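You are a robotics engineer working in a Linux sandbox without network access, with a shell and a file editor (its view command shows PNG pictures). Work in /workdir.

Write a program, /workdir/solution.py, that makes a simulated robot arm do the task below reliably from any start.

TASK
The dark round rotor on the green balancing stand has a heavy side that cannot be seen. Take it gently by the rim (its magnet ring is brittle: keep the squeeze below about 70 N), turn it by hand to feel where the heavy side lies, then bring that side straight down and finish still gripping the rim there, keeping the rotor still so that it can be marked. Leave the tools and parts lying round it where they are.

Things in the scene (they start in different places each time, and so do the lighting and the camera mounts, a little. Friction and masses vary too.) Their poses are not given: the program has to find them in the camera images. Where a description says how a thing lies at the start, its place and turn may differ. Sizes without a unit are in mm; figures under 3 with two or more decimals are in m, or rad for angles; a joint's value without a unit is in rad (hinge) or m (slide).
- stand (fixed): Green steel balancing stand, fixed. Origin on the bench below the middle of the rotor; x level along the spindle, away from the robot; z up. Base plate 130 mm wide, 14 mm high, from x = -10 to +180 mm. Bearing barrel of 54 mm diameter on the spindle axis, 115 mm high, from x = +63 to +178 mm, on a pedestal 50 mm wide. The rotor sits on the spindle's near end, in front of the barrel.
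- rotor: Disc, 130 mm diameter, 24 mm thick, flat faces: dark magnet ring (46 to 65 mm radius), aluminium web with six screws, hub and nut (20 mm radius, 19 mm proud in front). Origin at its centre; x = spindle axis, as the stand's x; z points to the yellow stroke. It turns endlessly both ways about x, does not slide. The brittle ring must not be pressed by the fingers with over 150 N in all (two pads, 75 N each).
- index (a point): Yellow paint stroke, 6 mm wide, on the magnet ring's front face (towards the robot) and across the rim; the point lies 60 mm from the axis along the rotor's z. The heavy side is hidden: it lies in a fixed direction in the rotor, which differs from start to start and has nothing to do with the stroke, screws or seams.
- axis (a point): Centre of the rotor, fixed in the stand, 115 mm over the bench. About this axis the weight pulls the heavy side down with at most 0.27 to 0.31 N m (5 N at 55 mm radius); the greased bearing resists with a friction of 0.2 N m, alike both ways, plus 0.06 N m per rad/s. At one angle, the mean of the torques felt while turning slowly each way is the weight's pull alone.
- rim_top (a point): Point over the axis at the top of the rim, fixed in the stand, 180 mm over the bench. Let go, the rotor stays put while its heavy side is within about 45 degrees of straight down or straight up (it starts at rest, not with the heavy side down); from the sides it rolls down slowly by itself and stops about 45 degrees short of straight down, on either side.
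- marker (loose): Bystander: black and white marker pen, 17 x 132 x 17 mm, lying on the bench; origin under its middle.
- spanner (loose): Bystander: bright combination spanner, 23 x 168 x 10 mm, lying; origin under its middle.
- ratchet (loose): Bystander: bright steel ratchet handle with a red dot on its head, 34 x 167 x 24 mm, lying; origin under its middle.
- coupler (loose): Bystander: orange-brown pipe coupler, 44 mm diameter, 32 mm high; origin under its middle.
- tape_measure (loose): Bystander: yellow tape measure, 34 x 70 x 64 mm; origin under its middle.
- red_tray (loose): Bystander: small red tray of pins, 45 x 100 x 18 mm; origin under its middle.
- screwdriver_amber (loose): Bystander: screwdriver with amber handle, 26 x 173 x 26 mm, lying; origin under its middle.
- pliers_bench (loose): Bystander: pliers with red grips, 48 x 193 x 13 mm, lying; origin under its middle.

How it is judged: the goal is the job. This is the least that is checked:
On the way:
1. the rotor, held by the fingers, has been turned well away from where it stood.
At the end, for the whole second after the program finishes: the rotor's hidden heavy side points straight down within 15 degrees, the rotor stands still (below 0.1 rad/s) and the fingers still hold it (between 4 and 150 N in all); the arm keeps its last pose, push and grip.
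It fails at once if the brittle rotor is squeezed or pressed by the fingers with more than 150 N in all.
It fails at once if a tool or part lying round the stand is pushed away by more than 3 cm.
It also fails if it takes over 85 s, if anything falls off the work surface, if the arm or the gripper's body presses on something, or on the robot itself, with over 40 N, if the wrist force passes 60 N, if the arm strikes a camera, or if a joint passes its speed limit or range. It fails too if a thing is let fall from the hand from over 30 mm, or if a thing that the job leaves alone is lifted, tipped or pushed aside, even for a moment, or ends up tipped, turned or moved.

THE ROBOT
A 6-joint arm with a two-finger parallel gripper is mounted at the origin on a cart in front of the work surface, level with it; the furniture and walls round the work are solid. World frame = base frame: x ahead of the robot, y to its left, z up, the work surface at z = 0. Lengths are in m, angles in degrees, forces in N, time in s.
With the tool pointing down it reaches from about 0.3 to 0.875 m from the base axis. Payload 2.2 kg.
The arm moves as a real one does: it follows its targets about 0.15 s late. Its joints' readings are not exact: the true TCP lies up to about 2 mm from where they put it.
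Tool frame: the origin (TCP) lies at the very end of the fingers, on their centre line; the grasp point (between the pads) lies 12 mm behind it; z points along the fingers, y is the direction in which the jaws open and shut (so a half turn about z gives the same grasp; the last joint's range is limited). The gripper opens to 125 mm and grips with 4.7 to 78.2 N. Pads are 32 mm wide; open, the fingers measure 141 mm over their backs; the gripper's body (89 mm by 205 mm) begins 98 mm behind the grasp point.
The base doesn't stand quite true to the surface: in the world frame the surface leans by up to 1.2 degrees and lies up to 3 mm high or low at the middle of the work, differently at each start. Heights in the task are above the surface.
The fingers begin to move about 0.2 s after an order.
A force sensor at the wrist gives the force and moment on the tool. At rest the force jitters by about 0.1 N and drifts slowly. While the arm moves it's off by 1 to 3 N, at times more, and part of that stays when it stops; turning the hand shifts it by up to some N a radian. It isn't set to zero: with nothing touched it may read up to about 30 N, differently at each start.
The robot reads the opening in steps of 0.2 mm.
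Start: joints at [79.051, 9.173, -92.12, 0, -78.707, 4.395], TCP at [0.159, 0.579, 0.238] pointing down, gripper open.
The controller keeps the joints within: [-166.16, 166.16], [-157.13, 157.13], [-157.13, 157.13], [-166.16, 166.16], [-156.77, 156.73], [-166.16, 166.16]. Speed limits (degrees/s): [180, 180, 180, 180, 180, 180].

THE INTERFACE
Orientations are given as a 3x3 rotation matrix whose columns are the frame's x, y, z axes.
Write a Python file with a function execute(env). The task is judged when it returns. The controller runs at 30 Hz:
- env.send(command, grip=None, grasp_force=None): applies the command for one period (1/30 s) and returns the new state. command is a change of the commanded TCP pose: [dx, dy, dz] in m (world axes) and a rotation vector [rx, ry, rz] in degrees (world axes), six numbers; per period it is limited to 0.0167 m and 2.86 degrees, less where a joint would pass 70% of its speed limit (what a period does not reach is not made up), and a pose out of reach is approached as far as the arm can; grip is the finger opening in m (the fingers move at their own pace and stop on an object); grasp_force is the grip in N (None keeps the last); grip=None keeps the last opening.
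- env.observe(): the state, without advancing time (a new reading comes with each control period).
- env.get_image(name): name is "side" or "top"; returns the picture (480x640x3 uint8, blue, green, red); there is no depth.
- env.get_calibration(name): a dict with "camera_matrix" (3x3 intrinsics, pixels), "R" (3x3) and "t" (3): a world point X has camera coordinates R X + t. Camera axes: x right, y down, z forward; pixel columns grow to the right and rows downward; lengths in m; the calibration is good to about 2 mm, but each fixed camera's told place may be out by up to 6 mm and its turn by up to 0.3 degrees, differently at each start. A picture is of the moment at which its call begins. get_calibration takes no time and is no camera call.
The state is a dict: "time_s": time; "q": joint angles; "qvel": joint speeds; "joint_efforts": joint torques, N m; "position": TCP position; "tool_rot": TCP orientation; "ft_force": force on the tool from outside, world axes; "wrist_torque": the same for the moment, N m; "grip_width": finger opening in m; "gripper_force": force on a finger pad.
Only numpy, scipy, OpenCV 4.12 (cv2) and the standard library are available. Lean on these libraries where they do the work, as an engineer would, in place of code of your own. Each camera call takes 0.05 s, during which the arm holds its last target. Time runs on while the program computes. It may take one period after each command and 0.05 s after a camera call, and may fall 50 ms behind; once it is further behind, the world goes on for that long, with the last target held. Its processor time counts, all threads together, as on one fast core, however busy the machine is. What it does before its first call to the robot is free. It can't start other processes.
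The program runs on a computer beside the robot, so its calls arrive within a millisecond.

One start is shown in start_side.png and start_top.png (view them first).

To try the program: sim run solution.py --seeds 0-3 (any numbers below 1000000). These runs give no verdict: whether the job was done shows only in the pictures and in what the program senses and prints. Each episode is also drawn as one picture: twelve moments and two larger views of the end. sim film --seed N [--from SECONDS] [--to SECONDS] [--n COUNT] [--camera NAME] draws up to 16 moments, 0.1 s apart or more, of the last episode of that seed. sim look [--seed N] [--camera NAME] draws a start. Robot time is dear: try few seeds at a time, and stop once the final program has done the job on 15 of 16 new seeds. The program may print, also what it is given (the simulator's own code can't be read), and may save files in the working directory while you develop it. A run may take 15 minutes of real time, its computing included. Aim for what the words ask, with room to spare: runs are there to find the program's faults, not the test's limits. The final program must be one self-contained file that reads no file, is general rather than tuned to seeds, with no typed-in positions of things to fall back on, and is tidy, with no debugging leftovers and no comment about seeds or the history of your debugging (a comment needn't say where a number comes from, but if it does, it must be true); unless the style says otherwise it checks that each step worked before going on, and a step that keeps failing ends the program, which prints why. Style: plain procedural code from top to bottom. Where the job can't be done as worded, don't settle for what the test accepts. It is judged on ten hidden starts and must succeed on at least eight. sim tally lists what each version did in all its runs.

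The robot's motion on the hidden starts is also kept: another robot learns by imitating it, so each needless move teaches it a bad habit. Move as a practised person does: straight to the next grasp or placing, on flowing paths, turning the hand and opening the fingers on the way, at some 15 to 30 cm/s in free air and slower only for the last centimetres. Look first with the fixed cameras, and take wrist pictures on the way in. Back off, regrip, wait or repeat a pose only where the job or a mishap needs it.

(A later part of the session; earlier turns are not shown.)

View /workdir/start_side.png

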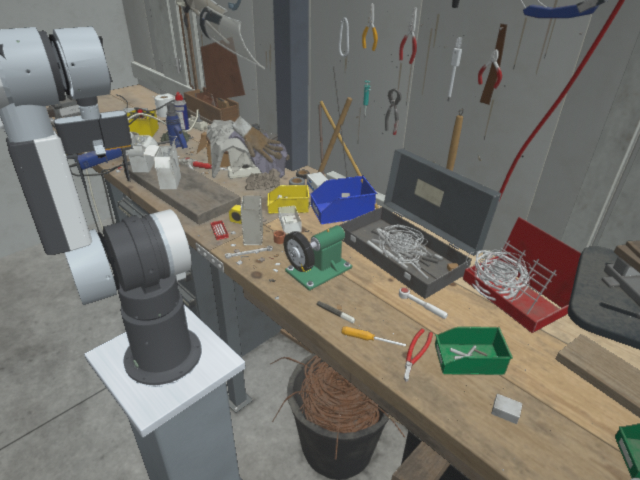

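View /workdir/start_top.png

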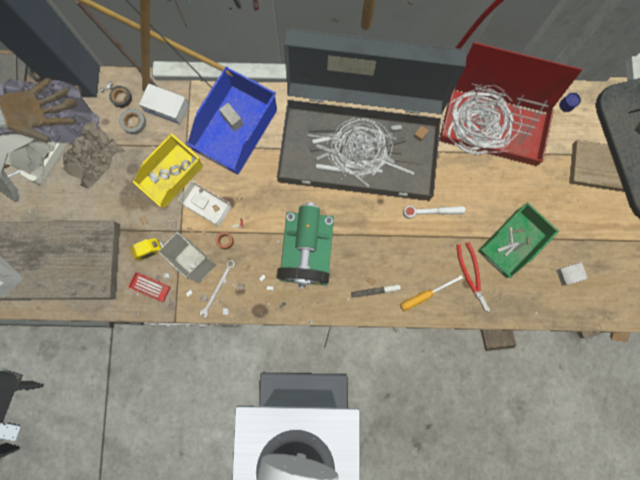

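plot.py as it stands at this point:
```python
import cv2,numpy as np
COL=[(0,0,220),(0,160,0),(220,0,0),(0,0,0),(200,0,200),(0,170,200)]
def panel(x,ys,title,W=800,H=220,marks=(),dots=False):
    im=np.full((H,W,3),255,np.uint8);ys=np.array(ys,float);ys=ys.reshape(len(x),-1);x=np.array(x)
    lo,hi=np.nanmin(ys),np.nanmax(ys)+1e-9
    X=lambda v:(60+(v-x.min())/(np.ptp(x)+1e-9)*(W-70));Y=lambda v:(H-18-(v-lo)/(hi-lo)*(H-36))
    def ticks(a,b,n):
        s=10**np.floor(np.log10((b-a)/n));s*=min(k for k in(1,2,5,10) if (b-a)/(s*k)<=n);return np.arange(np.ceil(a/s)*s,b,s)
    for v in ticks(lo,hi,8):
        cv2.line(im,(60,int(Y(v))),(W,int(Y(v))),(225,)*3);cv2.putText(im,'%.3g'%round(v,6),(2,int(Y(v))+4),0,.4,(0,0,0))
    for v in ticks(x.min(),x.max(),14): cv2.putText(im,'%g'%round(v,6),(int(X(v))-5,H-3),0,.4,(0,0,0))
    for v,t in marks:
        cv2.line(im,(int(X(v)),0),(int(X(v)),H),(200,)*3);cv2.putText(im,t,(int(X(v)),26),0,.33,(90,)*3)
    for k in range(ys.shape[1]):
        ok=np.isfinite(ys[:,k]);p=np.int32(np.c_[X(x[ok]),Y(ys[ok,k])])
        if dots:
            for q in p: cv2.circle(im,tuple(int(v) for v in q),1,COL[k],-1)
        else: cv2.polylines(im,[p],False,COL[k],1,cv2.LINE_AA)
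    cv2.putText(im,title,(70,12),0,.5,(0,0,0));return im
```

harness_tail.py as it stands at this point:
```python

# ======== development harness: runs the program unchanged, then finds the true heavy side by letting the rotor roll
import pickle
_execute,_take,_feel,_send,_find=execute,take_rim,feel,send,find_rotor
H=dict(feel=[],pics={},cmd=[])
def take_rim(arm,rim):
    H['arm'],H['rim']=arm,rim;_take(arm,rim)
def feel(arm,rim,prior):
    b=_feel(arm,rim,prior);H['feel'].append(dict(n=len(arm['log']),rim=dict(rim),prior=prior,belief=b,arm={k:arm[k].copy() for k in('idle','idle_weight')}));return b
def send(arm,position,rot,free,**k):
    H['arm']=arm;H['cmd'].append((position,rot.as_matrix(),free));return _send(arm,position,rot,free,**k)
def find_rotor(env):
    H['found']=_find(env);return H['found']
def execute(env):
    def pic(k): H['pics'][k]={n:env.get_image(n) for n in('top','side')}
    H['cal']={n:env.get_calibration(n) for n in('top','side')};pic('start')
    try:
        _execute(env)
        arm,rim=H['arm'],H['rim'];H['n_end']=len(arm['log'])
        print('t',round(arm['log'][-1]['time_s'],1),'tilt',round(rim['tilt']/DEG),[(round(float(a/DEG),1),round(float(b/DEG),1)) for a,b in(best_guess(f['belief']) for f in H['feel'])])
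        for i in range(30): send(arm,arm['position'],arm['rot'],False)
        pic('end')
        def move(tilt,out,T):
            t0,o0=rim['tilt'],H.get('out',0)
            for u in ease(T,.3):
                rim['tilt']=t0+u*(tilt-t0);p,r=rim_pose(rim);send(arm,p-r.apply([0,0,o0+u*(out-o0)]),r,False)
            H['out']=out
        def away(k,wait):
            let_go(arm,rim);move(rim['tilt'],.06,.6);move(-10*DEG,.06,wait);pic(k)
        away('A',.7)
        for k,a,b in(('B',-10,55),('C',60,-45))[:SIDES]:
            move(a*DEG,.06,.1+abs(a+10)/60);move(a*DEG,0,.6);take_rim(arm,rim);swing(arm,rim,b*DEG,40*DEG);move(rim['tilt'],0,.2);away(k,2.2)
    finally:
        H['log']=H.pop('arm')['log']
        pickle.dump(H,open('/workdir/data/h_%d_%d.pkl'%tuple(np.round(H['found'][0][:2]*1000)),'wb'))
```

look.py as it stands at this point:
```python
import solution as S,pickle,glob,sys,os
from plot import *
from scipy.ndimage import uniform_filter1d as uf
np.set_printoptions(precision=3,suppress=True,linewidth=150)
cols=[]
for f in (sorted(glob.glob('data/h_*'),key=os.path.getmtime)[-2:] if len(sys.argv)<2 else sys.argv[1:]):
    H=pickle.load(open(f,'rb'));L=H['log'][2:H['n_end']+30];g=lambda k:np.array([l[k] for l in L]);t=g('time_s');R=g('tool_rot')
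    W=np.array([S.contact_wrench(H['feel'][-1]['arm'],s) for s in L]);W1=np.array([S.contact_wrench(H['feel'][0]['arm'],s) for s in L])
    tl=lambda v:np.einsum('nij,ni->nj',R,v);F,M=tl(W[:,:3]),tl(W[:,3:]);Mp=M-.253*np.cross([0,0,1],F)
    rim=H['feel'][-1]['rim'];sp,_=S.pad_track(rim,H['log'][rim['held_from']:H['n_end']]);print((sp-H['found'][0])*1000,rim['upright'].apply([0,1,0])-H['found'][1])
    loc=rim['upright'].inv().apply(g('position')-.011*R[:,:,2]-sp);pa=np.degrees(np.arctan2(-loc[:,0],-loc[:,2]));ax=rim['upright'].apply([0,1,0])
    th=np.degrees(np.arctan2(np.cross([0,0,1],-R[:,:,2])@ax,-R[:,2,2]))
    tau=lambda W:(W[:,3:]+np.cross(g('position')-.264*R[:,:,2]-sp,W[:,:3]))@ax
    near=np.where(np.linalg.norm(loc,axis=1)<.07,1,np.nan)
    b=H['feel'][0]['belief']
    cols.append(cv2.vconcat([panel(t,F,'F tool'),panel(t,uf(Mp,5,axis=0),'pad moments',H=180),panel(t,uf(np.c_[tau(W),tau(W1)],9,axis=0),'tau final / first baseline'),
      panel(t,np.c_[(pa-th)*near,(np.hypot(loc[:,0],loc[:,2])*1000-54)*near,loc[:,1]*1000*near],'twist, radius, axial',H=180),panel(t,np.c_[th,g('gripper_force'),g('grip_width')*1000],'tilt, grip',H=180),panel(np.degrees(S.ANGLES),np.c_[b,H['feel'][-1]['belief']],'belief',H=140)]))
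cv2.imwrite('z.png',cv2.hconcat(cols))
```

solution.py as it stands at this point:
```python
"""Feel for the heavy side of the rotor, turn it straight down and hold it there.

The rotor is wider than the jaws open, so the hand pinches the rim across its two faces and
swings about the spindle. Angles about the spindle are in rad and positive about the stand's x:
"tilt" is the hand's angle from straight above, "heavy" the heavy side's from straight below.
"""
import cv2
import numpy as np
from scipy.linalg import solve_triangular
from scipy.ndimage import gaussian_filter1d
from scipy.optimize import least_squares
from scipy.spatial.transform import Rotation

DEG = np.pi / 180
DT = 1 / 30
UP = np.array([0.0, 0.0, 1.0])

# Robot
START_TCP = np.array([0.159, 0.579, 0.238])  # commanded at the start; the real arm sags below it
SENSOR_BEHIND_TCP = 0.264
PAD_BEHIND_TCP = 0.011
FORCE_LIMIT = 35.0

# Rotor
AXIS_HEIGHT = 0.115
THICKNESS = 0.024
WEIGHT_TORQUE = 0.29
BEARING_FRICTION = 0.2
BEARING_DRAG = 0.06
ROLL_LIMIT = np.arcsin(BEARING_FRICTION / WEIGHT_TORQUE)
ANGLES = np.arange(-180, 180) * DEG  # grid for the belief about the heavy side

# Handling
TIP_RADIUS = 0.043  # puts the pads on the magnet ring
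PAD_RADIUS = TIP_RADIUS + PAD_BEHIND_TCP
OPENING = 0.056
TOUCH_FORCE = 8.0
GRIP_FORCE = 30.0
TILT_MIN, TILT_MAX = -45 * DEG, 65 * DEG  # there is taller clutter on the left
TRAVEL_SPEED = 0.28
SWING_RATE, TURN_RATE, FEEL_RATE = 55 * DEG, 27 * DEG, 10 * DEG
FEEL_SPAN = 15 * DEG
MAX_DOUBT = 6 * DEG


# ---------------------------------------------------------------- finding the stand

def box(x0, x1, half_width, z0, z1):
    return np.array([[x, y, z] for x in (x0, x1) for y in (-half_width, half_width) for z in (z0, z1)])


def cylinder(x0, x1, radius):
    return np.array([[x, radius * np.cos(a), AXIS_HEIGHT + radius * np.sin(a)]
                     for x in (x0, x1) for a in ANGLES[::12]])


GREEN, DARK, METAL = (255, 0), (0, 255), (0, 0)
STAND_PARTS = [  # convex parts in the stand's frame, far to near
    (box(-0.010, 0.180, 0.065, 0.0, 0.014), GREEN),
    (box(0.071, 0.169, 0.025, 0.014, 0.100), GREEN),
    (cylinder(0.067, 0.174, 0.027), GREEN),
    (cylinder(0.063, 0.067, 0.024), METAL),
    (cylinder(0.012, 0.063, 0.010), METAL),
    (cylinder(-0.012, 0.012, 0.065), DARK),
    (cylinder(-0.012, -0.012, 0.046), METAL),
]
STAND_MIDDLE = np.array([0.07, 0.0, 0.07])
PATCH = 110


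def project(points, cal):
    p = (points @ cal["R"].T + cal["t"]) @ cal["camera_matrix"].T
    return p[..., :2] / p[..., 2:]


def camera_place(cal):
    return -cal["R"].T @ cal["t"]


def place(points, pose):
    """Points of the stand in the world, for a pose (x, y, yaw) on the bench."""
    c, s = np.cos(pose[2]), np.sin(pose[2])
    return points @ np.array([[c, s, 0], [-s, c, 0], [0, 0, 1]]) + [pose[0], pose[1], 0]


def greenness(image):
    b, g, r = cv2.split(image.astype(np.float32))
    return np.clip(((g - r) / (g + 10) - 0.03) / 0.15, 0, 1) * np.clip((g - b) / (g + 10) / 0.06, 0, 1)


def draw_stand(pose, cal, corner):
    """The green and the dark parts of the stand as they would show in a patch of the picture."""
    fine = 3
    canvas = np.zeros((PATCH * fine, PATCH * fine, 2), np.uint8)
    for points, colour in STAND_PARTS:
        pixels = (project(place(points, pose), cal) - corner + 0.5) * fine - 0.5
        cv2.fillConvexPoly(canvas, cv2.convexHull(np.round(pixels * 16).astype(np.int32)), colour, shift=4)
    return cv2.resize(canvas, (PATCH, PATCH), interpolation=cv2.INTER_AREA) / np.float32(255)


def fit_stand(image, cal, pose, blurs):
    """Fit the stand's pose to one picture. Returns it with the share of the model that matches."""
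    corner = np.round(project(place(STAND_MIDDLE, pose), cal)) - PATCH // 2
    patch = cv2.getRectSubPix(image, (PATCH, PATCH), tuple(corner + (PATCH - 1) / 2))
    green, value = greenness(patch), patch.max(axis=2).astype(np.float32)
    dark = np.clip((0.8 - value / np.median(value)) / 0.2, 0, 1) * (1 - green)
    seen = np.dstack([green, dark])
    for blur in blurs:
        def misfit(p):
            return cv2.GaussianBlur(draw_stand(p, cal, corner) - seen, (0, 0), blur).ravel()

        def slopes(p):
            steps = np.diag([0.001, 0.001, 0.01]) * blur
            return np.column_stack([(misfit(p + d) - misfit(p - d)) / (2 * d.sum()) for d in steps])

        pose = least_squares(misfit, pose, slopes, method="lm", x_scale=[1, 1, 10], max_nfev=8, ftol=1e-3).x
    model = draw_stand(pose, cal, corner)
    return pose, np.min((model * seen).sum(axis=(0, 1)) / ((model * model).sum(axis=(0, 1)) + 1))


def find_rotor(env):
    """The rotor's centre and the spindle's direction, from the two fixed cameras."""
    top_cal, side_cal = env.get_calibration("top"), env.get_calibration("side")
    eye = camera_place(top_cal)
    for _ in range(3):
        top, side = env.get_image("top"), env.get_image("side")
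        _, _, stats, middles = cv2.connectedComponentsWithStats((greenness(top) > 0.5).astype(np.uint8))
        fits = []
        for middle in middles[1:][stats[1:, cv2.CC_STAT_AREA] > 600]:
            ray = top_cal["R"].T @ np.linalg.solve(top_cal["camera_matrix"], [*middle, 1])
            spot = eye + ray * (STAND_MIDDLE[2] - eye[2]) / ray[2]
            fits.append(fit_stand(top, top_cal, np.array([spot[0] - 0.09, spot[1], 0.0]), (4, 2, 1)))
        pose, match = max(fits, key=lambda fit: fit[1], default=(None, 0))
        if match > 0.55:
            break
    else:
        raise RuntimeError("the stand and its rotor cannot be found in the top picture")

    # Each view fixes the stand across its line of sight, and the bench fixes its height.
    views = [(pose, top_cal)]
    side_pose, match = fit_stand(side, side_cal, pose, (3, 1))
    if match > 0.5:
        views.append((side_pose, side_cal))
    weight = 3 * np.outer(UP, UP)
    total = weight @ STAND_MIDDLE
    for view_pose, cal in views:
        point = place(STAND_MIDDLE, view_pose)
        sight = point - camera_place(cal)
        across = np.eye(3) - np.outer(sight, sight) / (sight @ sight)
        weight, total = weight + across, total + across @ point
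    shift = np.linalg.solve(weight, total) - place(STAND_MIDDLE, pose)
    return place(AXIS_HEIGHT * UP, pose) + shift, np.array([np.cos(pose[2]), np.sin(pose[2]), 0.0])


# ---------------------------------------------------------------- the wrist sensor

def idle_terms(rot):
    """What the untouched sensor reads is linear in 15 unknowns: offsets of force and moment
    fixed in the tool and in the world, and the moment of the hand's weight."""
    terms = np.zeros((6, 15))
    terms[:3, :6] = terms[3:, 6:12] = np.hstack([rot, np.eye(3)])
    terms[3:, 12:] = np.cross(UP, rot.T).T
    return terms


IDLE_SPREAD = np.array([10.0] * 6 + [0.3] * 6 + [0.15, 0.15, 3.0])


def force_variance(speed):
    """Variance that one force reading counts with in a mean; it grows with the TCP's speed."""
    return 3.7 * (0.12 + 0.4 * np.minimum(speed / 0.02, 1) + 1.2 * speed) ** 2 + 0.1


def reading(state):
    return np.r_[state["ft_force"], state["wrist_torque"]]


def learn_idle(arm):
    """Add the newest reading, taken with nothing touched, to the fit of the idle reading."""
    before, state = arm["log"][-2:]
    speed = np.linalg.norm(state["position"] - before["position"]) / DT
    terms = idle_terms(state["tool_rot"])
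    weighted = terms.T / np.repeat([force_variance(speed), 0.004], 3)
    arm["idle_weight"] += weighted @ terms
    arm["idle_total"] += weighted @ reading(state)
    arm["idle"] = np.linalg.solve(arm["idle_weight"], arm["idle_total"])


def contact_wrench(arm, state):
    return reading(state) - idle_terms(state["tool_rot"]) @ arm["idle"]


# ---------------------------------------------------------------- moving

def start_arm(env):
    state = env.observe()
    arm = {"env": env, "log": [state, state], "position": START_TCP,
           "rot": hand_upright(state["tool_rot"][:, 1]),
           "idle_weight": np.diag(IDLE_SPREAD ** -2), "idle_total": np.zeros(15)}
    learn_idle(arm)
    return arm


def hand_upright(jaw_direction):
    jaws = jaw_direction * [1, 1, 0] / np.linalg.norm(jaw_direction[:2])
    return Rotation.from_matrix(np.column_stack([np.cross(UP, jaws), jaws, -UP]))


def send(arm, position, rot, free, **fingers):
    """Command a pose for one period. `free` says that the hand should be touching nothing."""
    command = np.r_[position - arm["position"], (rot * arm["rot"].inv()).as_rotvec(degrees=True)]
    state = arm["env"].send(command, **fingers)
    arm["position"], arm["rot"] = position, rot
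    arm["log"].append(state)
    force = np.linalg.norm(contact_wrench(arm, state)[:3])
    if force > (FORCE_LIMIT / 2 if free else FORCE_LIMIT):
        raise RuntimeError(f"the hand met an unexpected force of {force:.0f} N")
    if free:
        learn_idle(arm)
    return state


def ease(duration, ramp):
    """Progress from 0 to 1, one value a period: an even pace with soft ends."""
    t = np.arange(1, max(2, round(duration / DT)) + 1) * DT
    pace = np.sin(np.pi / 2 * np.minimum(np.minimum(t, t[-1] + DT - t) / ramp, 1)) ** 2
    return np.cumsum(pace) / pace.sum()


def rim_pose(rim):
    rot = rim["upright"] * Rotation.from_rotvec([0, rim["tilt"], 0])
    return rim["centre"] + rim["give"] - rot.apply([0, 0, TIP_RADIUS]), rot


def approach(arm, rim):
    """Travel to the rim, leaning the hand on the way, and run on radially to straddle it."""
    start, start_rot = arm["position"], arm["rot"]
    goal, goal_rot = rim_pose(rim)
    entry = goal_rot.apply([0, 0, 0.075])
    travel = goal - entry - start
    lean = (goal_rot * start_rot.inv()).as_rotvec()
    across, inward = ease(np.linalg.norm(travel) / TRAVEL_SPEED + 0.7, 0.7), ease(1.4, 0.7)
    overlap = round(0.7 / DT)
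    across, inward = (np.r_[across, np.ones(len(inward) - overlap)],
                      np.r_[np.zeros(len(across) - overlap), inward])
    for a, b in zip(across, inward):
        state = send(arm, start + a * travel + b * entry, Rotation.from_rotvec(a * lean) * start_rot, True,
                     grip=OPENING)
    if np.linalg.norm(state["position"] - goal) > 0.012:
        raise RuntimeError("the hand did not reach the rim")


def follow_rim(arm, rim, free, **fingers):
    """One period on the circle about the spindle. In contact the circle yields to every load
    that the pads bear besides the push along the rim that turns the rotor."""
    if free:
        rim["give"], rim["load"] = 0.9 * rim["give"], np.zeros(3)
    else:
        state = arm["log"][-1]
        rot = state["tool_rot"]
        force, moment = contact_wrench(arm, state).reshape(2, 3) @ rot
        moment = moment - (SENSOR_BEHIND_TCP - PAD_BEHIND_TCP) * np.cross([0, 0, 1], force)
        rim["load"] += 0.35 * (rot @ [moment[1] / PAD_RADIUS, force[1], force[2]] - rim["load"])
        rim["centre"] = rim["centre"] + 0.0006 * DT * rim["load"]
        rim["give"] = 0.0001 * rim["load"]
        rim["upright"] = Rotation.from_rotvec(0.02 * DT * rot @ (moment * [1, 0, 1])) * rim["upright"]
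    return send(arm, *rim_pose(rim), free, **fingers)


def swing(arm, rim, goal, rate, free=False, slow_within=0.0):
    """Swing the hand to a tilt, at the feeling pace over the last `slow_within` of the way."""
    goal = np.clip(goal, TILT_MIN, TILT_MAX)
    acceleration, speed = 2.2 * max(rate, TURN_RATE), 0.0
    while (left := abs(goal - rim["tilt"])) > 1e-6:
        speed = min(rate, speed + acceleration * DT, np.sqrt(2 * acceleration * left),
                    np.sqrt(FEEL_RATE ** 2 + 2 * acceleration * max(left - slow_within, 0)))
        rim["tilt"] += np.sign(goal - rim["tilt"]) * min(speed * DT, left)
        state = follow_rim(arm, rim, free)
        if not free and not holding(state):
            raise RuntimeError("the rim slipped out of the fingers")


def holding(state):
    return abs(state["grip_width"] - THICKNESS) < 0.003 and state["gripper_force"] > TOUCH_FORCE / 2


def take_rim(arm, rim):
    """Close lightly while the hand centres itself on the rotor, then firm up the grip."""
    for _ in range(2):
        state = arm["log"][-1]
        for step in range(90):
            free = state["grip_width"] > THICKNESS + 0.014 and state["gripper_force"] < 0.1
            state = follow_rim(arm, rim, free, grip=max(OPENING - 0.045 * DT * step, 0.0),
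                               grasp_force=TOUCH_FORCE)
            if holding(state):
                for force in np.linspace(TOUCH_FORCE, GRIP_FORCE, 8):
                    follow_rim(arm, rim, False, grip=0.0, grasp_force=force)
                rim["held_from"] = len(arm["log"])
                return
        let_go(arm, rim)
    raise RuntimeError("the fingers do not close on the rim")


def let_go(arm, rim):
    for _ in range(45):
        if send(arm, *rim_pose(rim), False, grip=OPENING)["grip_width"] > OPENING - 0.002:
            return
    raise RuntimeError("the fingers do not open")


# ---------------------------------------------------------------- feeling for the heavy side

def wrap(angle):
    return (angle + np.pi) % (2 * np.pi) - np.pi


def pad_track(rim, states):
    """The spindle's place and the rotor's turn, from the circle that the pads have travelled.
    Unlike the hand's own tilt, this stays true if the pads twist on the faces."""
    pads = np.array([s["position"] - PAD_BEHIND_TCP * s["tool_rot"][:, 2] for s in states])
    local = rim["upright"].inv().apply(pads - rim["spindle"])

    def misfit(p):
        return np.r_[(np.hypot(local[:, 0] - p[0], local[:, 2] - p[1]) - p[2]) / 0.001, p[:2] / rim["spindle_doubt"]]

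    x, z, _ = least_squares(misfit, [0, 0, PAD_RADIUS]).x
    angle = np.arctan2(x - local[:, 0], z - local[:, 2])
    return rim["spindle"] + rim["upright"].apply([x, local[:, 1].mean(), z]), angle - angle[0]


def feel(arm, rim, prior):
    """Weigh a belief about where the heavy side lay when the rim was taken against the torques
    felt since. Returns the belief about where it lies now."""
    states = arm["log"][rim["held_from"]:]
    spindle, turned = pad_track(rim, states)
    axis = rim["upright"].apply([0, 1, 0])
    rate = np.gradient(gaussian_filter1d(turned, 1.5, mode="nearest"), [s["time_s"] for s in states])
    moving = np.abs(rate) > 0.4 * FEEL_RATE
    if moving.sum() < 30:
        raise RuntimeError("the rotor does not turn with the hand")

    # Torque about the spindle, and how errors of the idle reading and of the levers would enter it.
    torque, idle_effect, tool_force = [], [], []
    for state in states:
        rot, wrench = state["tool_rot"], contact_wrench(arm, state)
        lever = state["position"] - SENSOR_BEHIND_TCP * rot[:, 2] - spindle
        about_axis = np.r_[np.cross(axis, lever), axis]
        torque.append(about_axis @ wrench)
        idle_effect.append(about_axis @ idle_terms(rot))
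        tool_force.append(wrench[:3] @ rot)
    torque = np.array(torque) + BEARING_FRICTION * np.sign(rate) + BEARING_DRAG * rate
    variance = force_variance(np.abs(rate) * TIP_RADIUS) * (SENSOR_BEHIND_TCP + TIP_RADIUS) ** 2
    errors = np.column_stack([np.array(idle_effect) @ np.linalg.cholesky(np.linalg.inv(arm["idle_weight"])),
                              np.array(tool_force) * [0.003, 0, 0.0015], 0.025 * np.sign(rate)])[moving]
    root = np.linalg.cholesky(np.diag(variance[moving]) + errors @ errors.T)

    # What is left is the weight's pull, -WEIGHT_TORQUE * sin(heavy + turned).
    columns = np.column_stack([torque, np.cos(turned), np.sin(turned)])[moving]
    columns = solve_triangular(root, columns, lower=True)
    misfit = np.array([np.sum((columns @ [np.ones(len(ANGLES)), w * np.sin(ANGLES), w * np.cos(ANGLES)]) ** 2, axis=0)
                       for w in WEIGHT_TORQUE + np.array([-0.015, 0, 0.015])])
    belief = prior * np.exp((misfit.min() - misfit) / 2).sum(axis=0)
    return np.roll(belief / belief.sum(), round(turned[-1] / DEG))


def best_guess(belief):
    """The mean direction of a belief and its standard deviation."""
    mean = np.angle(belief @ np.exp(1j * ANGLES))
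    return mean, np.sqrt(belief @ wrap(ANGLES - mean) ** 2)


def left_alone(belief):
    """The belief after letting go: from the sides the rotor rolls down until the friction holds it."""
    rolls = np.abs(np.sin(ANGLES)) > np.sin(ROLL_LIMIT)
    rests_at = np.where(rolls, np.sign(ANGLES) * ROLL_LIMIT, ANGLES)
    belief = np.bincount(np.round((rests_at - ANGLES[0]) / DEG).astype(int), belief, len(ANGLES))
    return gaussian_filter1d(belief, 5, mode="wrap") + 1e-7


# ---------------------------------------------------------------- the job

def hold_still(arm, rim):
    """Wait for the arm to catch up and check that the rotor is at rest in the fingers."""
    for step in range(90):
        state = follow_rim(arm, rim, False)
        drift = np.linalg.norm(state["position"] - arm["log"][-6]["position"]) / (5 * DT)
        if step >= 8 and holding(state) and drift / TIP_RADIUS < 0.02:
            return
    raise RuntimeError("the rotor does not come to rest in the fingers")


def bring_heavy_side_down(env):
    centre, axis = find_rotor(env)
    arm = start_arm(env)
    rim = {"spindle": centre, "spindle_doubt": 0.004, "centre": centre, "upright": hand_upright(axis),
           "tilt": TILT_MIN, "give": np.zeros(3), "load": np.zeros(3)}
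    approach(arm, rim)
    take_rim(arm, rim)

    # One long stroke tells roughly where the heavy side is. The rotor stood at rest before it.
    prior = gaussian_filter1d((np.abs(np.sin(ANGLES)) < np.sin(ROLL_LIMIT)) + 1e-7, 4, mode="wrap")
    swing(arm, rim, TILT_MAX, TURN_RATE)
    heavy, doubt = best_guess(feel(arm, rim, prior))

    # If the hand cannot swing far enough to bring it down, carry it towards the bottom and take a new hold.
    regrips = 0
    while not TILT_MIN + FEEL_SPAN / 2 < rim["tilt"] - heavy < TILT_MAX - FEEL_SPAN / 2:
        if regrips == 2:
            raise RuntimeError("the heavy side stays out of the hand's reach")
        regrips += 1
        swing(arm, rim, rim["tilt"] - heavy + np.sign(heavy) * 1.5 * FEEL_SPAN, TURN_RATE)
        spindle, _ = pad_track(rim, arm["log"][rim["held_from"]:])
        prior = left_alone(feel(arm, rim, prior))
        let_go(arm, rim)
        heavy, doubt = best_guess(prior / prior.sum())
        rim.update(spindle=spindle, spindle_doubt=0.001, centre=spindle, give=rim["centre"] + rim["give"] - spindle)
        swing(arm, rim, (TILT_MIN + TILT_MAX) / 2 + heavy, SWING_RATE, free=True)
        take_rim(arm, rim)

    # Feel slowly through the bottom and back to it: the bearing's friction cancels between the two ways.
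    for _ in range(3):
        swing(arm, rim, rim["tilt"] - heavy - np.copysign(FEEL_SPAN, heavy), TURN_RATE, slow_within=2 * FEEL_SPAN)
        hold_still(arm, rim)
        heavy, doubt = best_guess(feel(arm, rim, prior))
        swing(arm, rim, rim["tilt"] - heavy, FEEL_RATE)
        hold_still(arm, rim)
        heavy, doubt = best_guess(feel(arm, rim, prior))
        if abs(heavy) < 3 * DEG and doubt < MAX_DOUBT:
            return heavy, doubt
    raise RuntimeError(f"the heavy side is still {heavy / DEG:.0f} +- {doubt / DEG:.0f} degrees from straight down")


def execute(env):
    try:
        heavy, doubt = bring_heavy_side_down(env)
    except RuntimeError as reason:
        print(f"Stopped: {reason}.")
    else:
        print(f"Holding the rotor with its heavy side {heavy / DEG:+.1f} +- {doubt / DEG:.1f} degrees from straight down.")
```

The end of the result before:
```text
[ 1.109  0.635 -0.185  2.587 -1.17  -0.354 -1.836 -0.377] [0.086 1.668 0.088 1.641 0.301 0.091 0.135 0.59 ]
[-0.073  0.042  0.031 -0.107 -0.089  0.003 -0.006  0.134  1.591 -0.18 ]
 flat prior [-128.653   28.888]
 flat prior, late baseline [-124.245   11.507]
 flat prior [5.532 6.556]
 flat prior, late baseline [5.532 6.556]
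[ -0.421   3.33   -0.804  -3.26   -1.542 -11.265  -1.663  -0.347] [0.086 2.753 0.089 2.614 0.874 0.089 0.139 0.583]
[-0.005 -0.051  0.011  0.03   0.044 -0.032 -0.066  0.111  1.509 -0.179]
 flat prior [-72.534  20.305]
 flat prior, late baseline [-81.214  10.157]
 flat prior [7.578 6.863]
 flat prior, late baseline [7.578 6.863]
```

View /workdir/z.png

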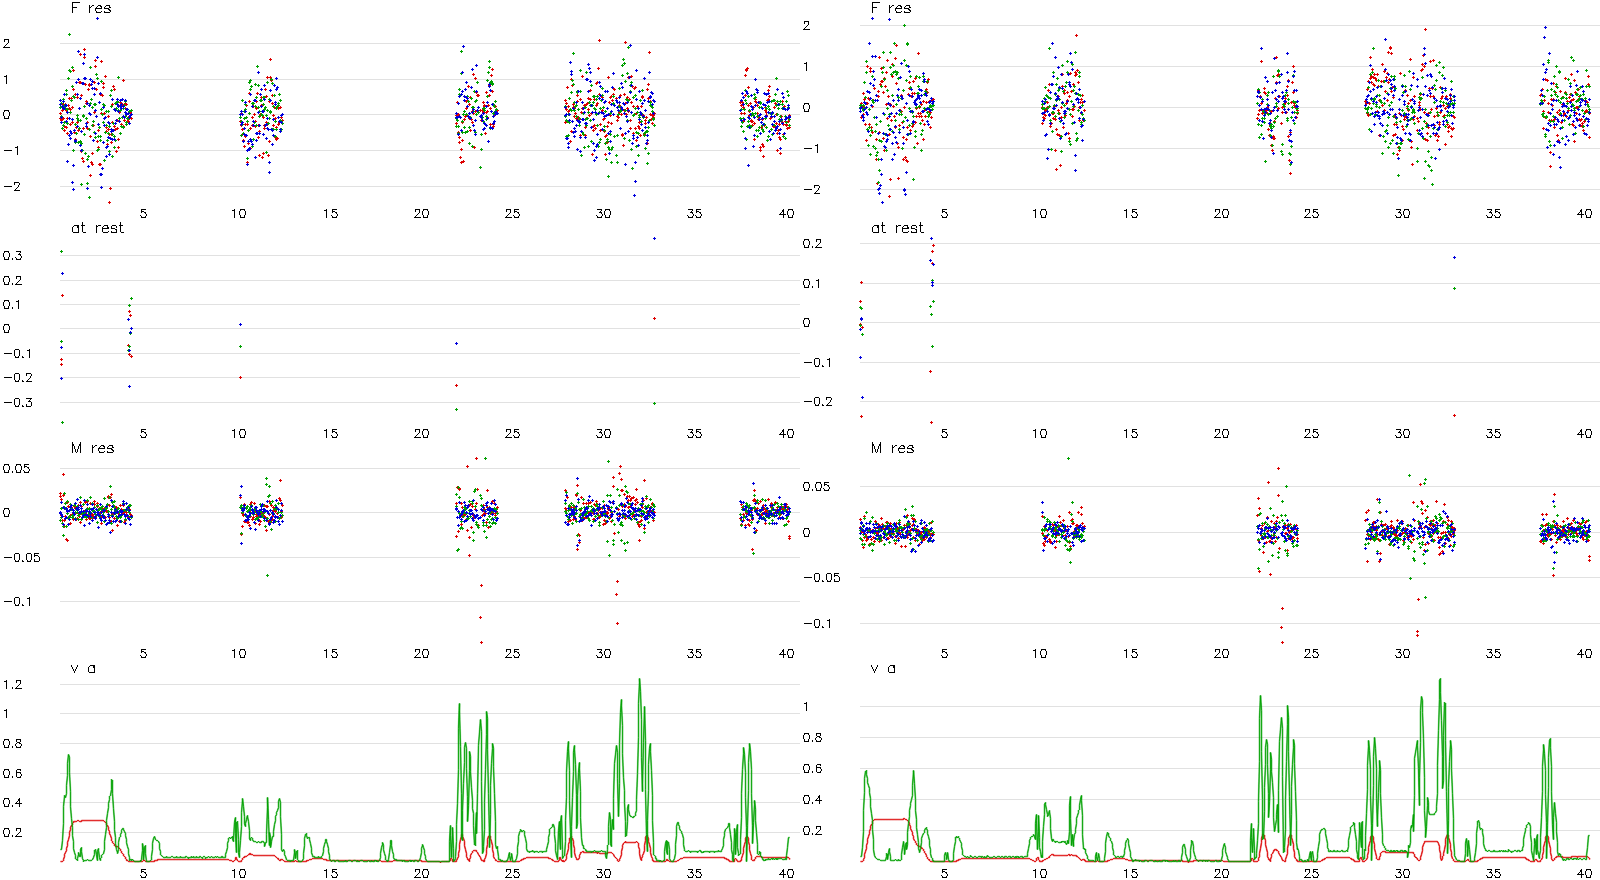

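```bash
cd /workdir; cat > b2.py <<'E'
import solution as S,pickle,glob,sys,os
from plot import *
from scipy.ndimage import uniform_filter1d as uf
np.set_printoptions(precision=3,suppress=True,linewidth=170)
cols=[]
for f in sorted(glob.glob('data/h_*'),key=os.path.getmtime):
    H=pickle.load(open(f,'rb'));L=[dict(s) for s in H['log']];g=lambda k:np.array([l[k] for l in L]);t=g('time_s');R=g('tool_rot');P=g('position')
    G=P-.165*R[:,:,2];a=np.zeros_like(G);a[2:-2]=(G[4:]+G[:-4]-2*G[2:-2])/(2/30)**2
    for s,x,r in zip(L,a,R):
        s['ft_force']=s['ft_force']+1.75*x;s['wrist_torque']=s['wrist_torque']+np.cross(.1*r[:,2],1.75*x)
    fr=[False,False]+[c[2] for c in H['cmd']]
    def idle(n,mask):
        arm={"idle_weight": np.diag(S.IDLE_SPREAD ** -2), "idle_total": np.zeros(15)}
        for i in range(2,n):
            if mask[i]: arm['log']=L[i-1:i+1];S.learn_idle(arm)
        return arm
    allfree=uf(((g('grip_width')>.04)&(g('gripper_force')<.1))*1.,5)>.99
    for k in(0,-1):
        F=H['feel'][k]
        for nm,arm in(('own',idle(F['n'],fr)),('late',idle(H['n_end'],fr)),('all',idle(len(L),allfree))):
            arm['log']=L[:F['n']];print(k,nm,np.degrees(S.best_guess(S.feel(arm,F['rim'],np.ones(360)))))
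    rim=F['rim'];sp,_=S.pad_track(rim,L[rim['held_from']:H['n_end']]);ax=rim['upright'].apply([0,1,0])
    W=np.array([S.contact_wrench(arm,s) for s in L]);tau=(W[:,3:]+np.cross(P-.264*R[:,:,2]-sp,W[:,:3]))@ax
    Ft=np.einsum('nij,ni->nj',R,W[:,:3]);th=np.degrees(np.arctan2(np.cross([0,0,1],-R[:,:,2])@ax,-R[:,2,2]))
    cols.append(cv2.vconcat([panel(t,uf(tau,9).clip(-.6,.6),'tau',W=1600,H=300),panel(t,np.c_[th,Ft*10],'th',W=1600)]))
cv2.imwrite('z.png',cv2.vconcat(cols[:2]))
E
python3 b2.py
```

View /workdir/z.png

```text
0 own [-124.518   37.168]
0 late [-112.455   11.526]
0 all [-109.868   10.105]
-1 own [-4.844  6.565]
-1 late [-4.844  6.565]
-1 all [-8.606  4.417]
0 own [-64.556  22.554]
0 late [-70.064  10.519]
0 all [-74.468  10.202]
-1 own [-1.662  6.76 ]
-1 late [-1.662  6.76 ]
-1 all [1.632 4.465]
```

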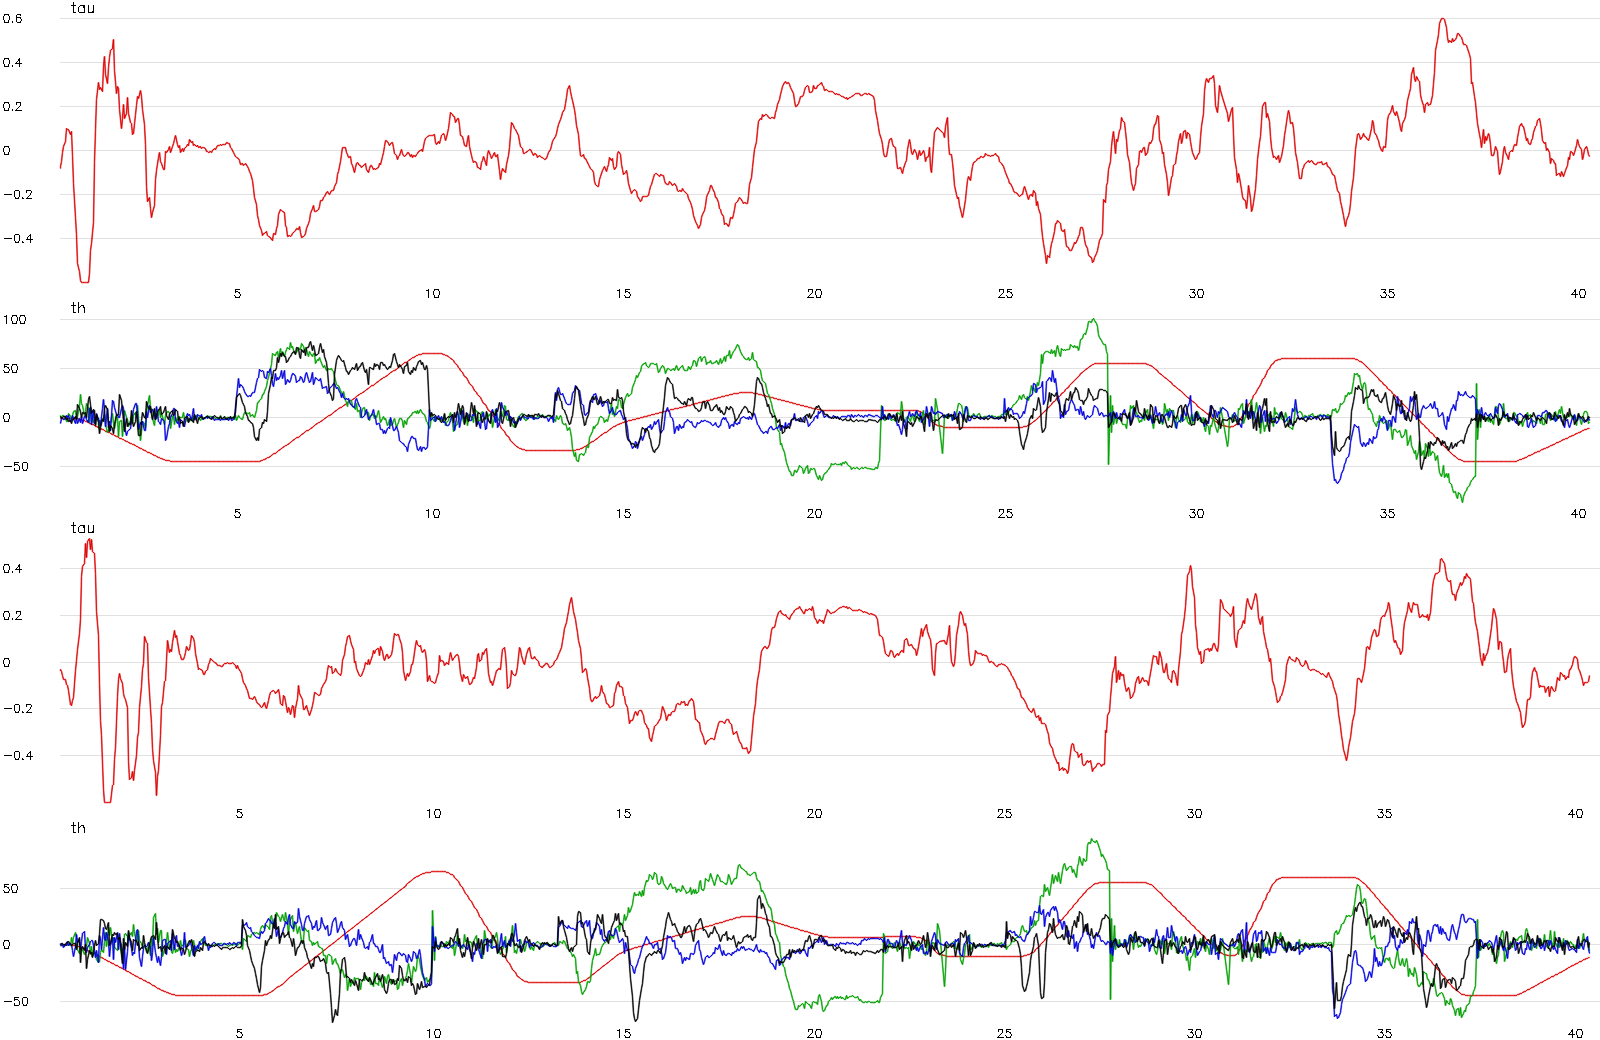

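```bash
cd /workdir; python3 - <<'E'
s=open('solution.py').read()
def rep(a,b):
    global s
    assert s.count(a)==1,a
    s=s.replace(a,b)
def between(a,b,new):
    global s
    i=s.index(a);j=s.index(b,i);s=s[:i]+new+s[j:]
rep("PAD_BEHIND_TCP = 0.011\n","PAD_BEHIND_TCP = 0.011\nHAND_MASS, MASS_BEHIND_TCP = 1.75, 0.165\n")
between("def reading(state):","# ---------------------------------------------------------------- moving",'''def record(state, free):
    return dict(state, free=free, wrench=np.r_[state["ft_force"], state["wrist_torque"]])


def remove_inertia(before, state, after):
    """Take the hand's own inertia out of a reading, given the states two periods either side."""
    a, b, c = (s["position"] - MASS_BEHIND_TCP * s["tool_rot"][:, 2] for s in (before, state, after))
    force = HAND_MASS * (a - 2 * b + c) / (2 * DT) ** 2
    lever = (SENSOR_BEHIND_TCP - MASS_BEHIND_TCP) * state["tool_rot"][:, 2]
    state["wrench"] = state["wrench"] + np.r_[force, np.cross(lever, force)]


def learn_idle(arm, before, state):
    """Add a reading taken with nothing touched to the fit of the idle reading."""
    speed = np.linalg.norm(state["position"] - before["position"]) / DT
    terms = idle_terms(state["tool_rot"])
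    weighted = terms.T / np.repeat([force_variance(speed), 0.004], 3)
    arm["idle_weight"] += weighted @ terms
    arm["idle_total"] += weighted @ state["wrench"]
    arm["idle"] = np.linalg.solve(arm["idle_weight"], arm["idle_total"])


def contact_wrench(arm, state):
    return state["wrench"] - idle_terms(state["tool_rot"]) @ arm["idle"]


''')
between("def start_arm(env):","def hand_upright",'''def start_arm(env):
    log = [record(env.observe(), False) for _ in range(4)]
    arm = {"env": env, "log": log, "position": START_TCP, "rot": hand_upright(log[0]["tool_rot"][:, 1]),
           "idle_weight": np.diag(IDLE_SPREAD ** -2), "idle_total": np.zeros(15)}
    learn_idle(arm, *log[:2])
    return arm


''')
between('    state = arm["env"].send(command','def ease(','''    state, log = record(arm["env"].send(command, **fingers), free), arm["log"]
    arm["position"], arm["rot"] = position, rot
    log.append(state)
    force = np.linalg.norm(contact_wrench(arm, state)[:3])
    if force > (FORCE_LIMIT / 2 if free else FORCE_LIMIT):
        raise RuntimeError(f"the hand met an unexpected force of {force:.0f} N")
    remove_inertia(*log[-5::2])
    if all(s["free"] for s in log[-3:]):
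        learn_idle(arm, log[-4], log[-3])
    return state


''')
rep('''                for force in np.linspace(TOUCH_FORCE, GRIP_FORCE, 8):
                    follow_rim(arm, rim, False, grip=0.0, grasp_force=force)
                rim["held_from"] = len(arm["log"])
''','''                rim["held"] = [state]
                for force in np.linspace(TOUCH_FORCE, GRIP_FORCE, 8):
                    follow_rim(arm, rim, False, grip=0.0, grasp_force=force)
''')
rep('''    return send(arm, *rim_pose(rim), free, **fingers)
''','''    state = send(arm, *rim_pose(rim), free, **fingers)
    if not free:
        rim["held"].append(state)
    return state
''')
between("def let_go(arm, rim):","# ---------------------------------------------------------------- feeling",'''def let_go(arm, rim):
    """Ease the fingers open with the hand at rest, which also gives clean idle readings."""
    state = arm["log"][-1]
    for step in range(60):
        state = send(arm, *rim_pose(rim), state["grip_width"] > THICKNESS + 0.012,
                     grip=min(THICKNESS + 0.004 + 0.06 * DT * step, OPENING))
        if state["grip_width"] > OPENING - 0.002:
            return
    raise RuntimeError("the fingers do not open")


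''')
rep("def pad_track(rim, states):","def pad_track(rim):")
rep('''s["tool_rot"][:, 2] for s in states])''','''s["tool_rot"][:, 2] for s in rim["held"]])''')
rep('''    states = arm["log"][rim["held_from"]:]
    spindle, turned = pad_track(rim, states)
''','''    states = rim["held"]
    spindle, turned = pad_track(rim)
''')
between("def best_guess(belief):","def left_alone",'''def best_guess(belief):
    """The middle of a belief's highest peak, and the whole belief's spread about it."""
    peak = np.abs(wrap(ANGLES - ANGLES[belief.argmax()])) < 40 * DEG
    heavy = np.angle((belief * peak) @ np.exp(1j * ANGLES))
    return heavy, np.sqrt(np.average(wrap(ANGLES - heavy) ** 2, weights=belief))


''')
between("def bring_heavy_side_down(env):","def execute(env):",'''def bring_heavy_side_down(env):
    centre, axis = find_rotor(env)
    arm = start_arm(env)
    rim = {"spindle": centre, "spindle_doubt": 0.004, "centre": centre, "upright": hand_upright(axis),
           "tilt": TILT_MIN, "give": np.zeros(3), "load": np.zeros(3), "held": []}
    approach(arm, rim)
    take_rim(arm, rim)

    # The rotor stood at rest, so its heavy side was near the top or, less likely, short of the bottom.
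    # One long stroke tells roughly where it is.
    at_rest = np.abs(np.sin(ANGLES)) < np.sin(ROLL_LIMIT)
    prior = gaussian_filter1d(at_rest * np.where(np.cos(ANGLES) < 0, 1.0, 0.2), 4, mode="wrap") + 1e-7
    swing(arm, rim, TILT_MAX, TURN_RATE)
    heavy, doubt = best_guess(feel(arm, rim, prior))

    for _ in range(3):
        # Carry the heavy side towards the bottom as far as the hand goes, then take a new hold
        # from which the hand reaches the bottom in the middle of its swing.
        if abs(heavy) > 2 * FEEL_SPAN:
            swing(arm, rim, rim["tilt"] - heavy + np.copysign(2 * FEEL_SPAN, heavy), TURN_RATE)
        let_go(arm, rim)
        prior = left_alone(feel(arm, rim, prior))
        heavy, doubt = best_guess(prior)
        spindle, _ = pad_track(rim)
        rim.update(spindle=spindle, spindle_doubt=0.001, centre=spindle, give=rim["centre"] + rim["give"] - spindle)
        swing(arm, rim, (TILT_MIN + TILT_MAX) / 2 + heavy, SWING_RATE, free=True)
        take_rim(arm, rim)

        # Feel slowly through the bottom and back to it: the friction cancels between the two ways.
        swing(arm, rim, rim["tilt"] - heavy - np.copysign(FEEL_SPAN, heavy), TURN_RATE, slow_within=2 * FEEL_SPAN)
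        heavy, doubt = best_guess(feel(arm, rim, prior))
        for _ in range(2):
            if not TILT_MIN < rim["tilt"] - heavy < TILT_MAX:
                break
            swing(arm, rim, rim["tilt"] - heavy, FEEL_RATE)
            hold_still(arm, rim)
            heavy, doubt = best_guess(feel(arm, rim, prior))
            if abs(heavy) < MAX_OFFSET:
                break
        if abs(heavy) < MAX_OFFSET and doubt < MAX_DOUBT:
            return heavy, doubt
    raise RuntimeError(f"the heavy side is still {heavy / DEG:.0f} +- {doubt / DEG:.0f} degrees from straight down")


''')
rep("MAX_DOUBT = 6 * DEG","MAX_OFFSET, MAX_DOUBT = 3 * DEG, 5.5 * DEG")
open('solution.py','w').write(s)

s=open('harness_tail.py').read()
s=s.replace("rim=dict(rim),","rim=dict(rim,held=list(rim['held'])),")
open('harness_tail.py','w').write(s)
s=open('look.py').read()
s=s.replace("S.pad_track(rim,H['log'][rim['held_from']:H['n_end']])","S.pad_track(rim)")
open('look.py','w').write(s)
E
mkdir -p old; mv data/h_* old/
cat > mk.sh <<'E'
cat solution.py harness_tail.py > dev.py; echo "SIDES=$1" >> dev.py
E
sh mk.sh 2; sim run dev.py --seeds 4-7; python3 truth.py 4; python3 look.py
```

View /workdir/z.png

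View /workdir/z2.png

```text
seed 4: ran (41.85 s, 0.05 s of it while the program computed)
  peaks (forces smoothed over 0.04 s; joint_speed as a share of its limit): {'wrist_N': 11.05, 'joint_speed': 0.39}
  printed:
    Holding the rotor with its heavy side -0.7 +- 4.0 degrees from straight down.
    t 19.6 tilt 13 [(-53.7, 32.9), (-50.2, 10.8), (12.2, 4.6), (-0.7, 4.0)]
seed 5: ran (42.03 s, 0.06 s of it while the program computed)
  peaks (forces smoothed over 0.04 s; joint_speed as a share of its limit): {'wrist_N': 9.0, 'joint_speed': 0.47}
  printed:
    Holding the rotor with its heavy side -0.1 +- 4.0 degrees from straight down.
    t 19.7 tilt 11 [(-67.3, 27.0), (-57.7, 11.5), (13.5, 4.5), (-0.1, 4.0)]
seed 6: ran (41.79 s, 0.06 s of it while the program computed)
  peaks (forces smoothed over 0.04 s; joint_speed as a share of its limit): {'wrist_N': 7.99, 'joint_speed': 0.42}
  printed:
    Holding the rotor with its heavy side +1.1 +- 4.7 degrees from straight down.
    t 19.5 tilt 11 [(-33.8, 33.9), (-34.8, 6.7), (13.6, 5.7), (1.1, 4.7)]
seed 7: ran (42.19 s, 0.09 s of it while the program computed)
  peaks (forces smoothed over 0.04 s; joint_speed as a share of its limit): {'wrist_N': 13.74, 'joint_speed': 0.5}
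  printed:
    Holding the rotor with its heavy side -1.9 +- 3.7 degrees from straight down.
    t 19.9 tilt 12 [(-91.6, 28.1), (-91.0, 10.2), (13.5, 4.3), (-1.9, 3.7)]
seed 4 drawn, picture: /workdir/pics/film_20_4.png
seed 5 drawn, picture: /workdir/pics/film_20_5.png
seed 6 drawn, picture: /workdir/pics/film_20_6.png
seed 7 drawn, picture: /workdir/pics/film_20_7.png
4 run
data/h_575_77.pkl stop angle 41.0  start heavy -165  FINAL ERROR 3.5  (end pic 3.4) [('s', 54), ('s', 56), ('s', 54)]
data/h_542_3.pkl stop angle 42.0  start heavy -146  FINAL ERROR 1.9  (end pic 1.9) [('s', 470), ('s', 259), ('s', 462)]
data/h_473_-14.pkl stop angle 44.4  start heavy 170  FINAL ERROR -4.3  (end pic -4.3) [('s', 73), ('s', 87), ('s', 275)]
data/h_510_68.pkl stop angle 48.4  start heavy -161  FINAL ERROR 1.0  (end pic 0.8) [('s', 97), ('t', 736), ('s', 76)]
[ 4.524 -2.561  0.691] [-0.004 -0.018  0.006]
[ 2.014 -3.603  0.865] [ 0.001  0.01  -0.007]
```

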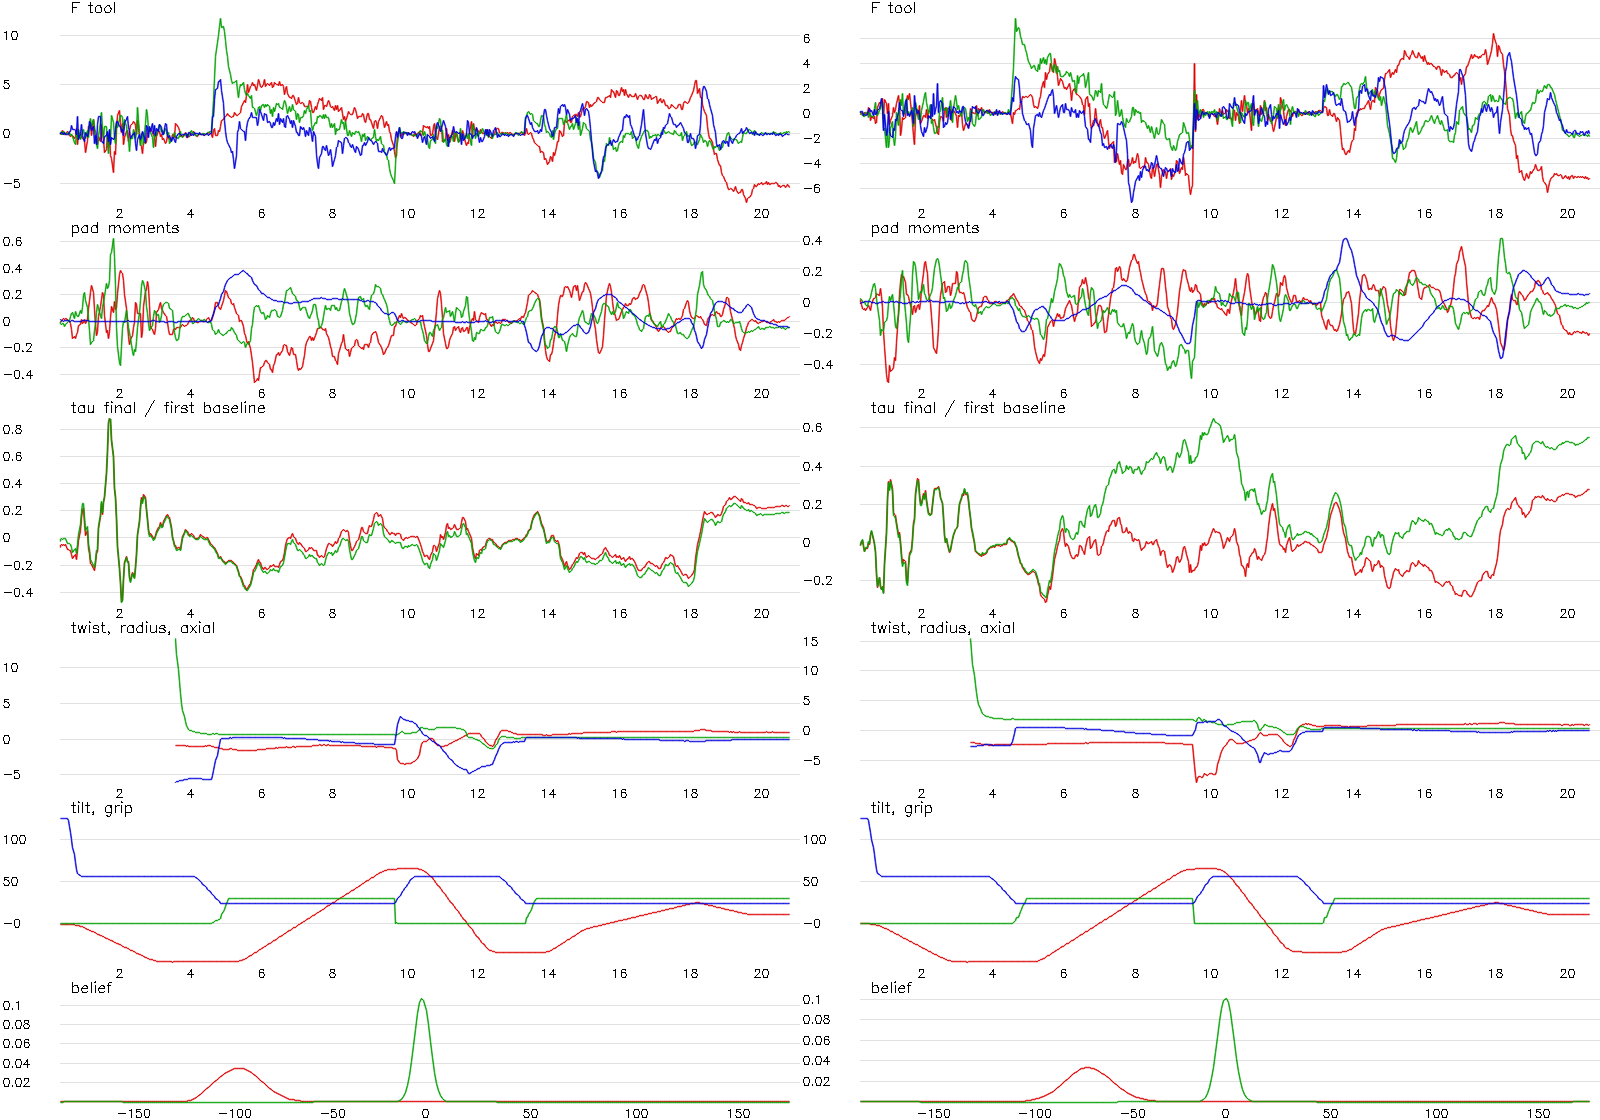

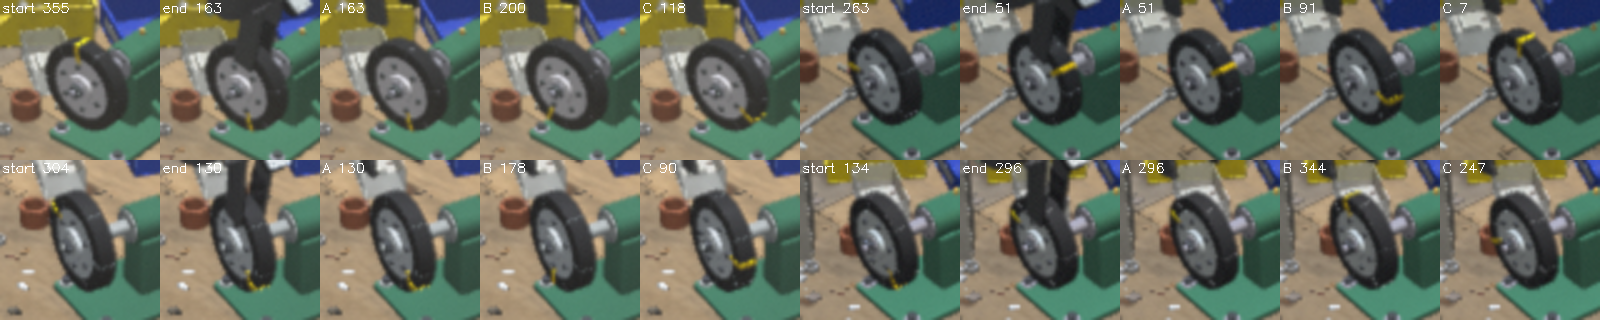

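```bash
cd /workdir; cat > b3.py <<'E'
import solution as S,pickle,glob,sys,os,numpy as np
np.set_printoptions(precision=2,suppress=True,linewidth=170)
for f in sorted(glob.glob('data/h_*'),key=os.path.getmtime):
    H=pickle.load(open(f,'rb'));L=H['log'];F=H['feel'];ax=H['found'][1];lat=np.cross([0,0,1],ax)
    idle=F[-1]['arm']['idle'];print(f,'b',idle[:3],'c lat %.1f z %.1f'%(idle[3:6]@lat,idle[5]),idle[6:])
    s=L[F[0]['n']-1];T=S.idle_terms(s['tool_rot']);out=[]
    for sp in([10]*6,[5,5,5,5,5,10],[5,5,5,3,3,10]):
        arm={"idle_weight": np.diag(np.r_[sp,S.IDLE_SPREAD[6:]] ** -2.), "idle_total": np.zeros(15)}
        for i in range(4,F[0]['n']):
            if L[i]['free']: S.learn_idle(arm,L[i-1],L[i])
        e=(T@(arm['idle']-idle)).reshape(2,3)@s['tool_rot'];out.append([e[0,0]*.253,e[1,1]])
    print('    pad-moment error at far end',np.array(out).ravel())
    print('    feel alone',np.degrees(S.best_guess(S.feel(F[-1]['arm'],F[-1]['rim'],np.ones(360)))),np.degrees(S.best_guess(F[-1]['belief'])))
E
python3 b3.py
```

```text
data/h_575_77.pkl b [-2.75 -2.22 -1.92] c lat 1.6 z -4.9 [ 0.24 -0.1   0.1  -0.03  0.11  0.01 -0.06 -0.09  1.72]
    pad-moment error at far end [ 0.06 -0.02 -0.09 -0.02 -0.43 -0.02]
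    feel alone [-4.3   6.19] [-0.72  4.02]
data/h_542_3.pkl b [4.14 0.66 1.41] c lat 5.2 z 2.3 [ 0.23  0.01  0.02  0.11  0.05  0.15 -0.08 -0.15  1.4 ]
    pad-moment error at far end [-0.27  0.   -0.31  0.   -0.41  0.  ]
    feel alone [0.77 5.73] [1.09 4.7 ]
data/h_473_-14.pkl b [ 1.63  3.85 -1.83] c lat -7.9 z -1.5 [-0.07  0.11  0.05 -0.15 -0.    0.07  0.15  0.03  1.54]
    pad-moment error at far end [-0.1  -0.06 -0.1  -0.06 -0.08 -0.06]
    feel alone [-6.85  5.71] [-1.87  3.72]
data/h_510_68.pkl b [ 2.13 -2.6  -5.41] c lat -10.7 z -7.1 [ 0.03  0.52  0.01 -0.6  -0.19  0.37  0.44  0.02  2.28]
    pad-moment error at far end [ 0.31 -0.2   0.28 -0.2   0.31 -0.2 ]
    feel alone [-2.41  6.28] [-0.15  3.96]
```

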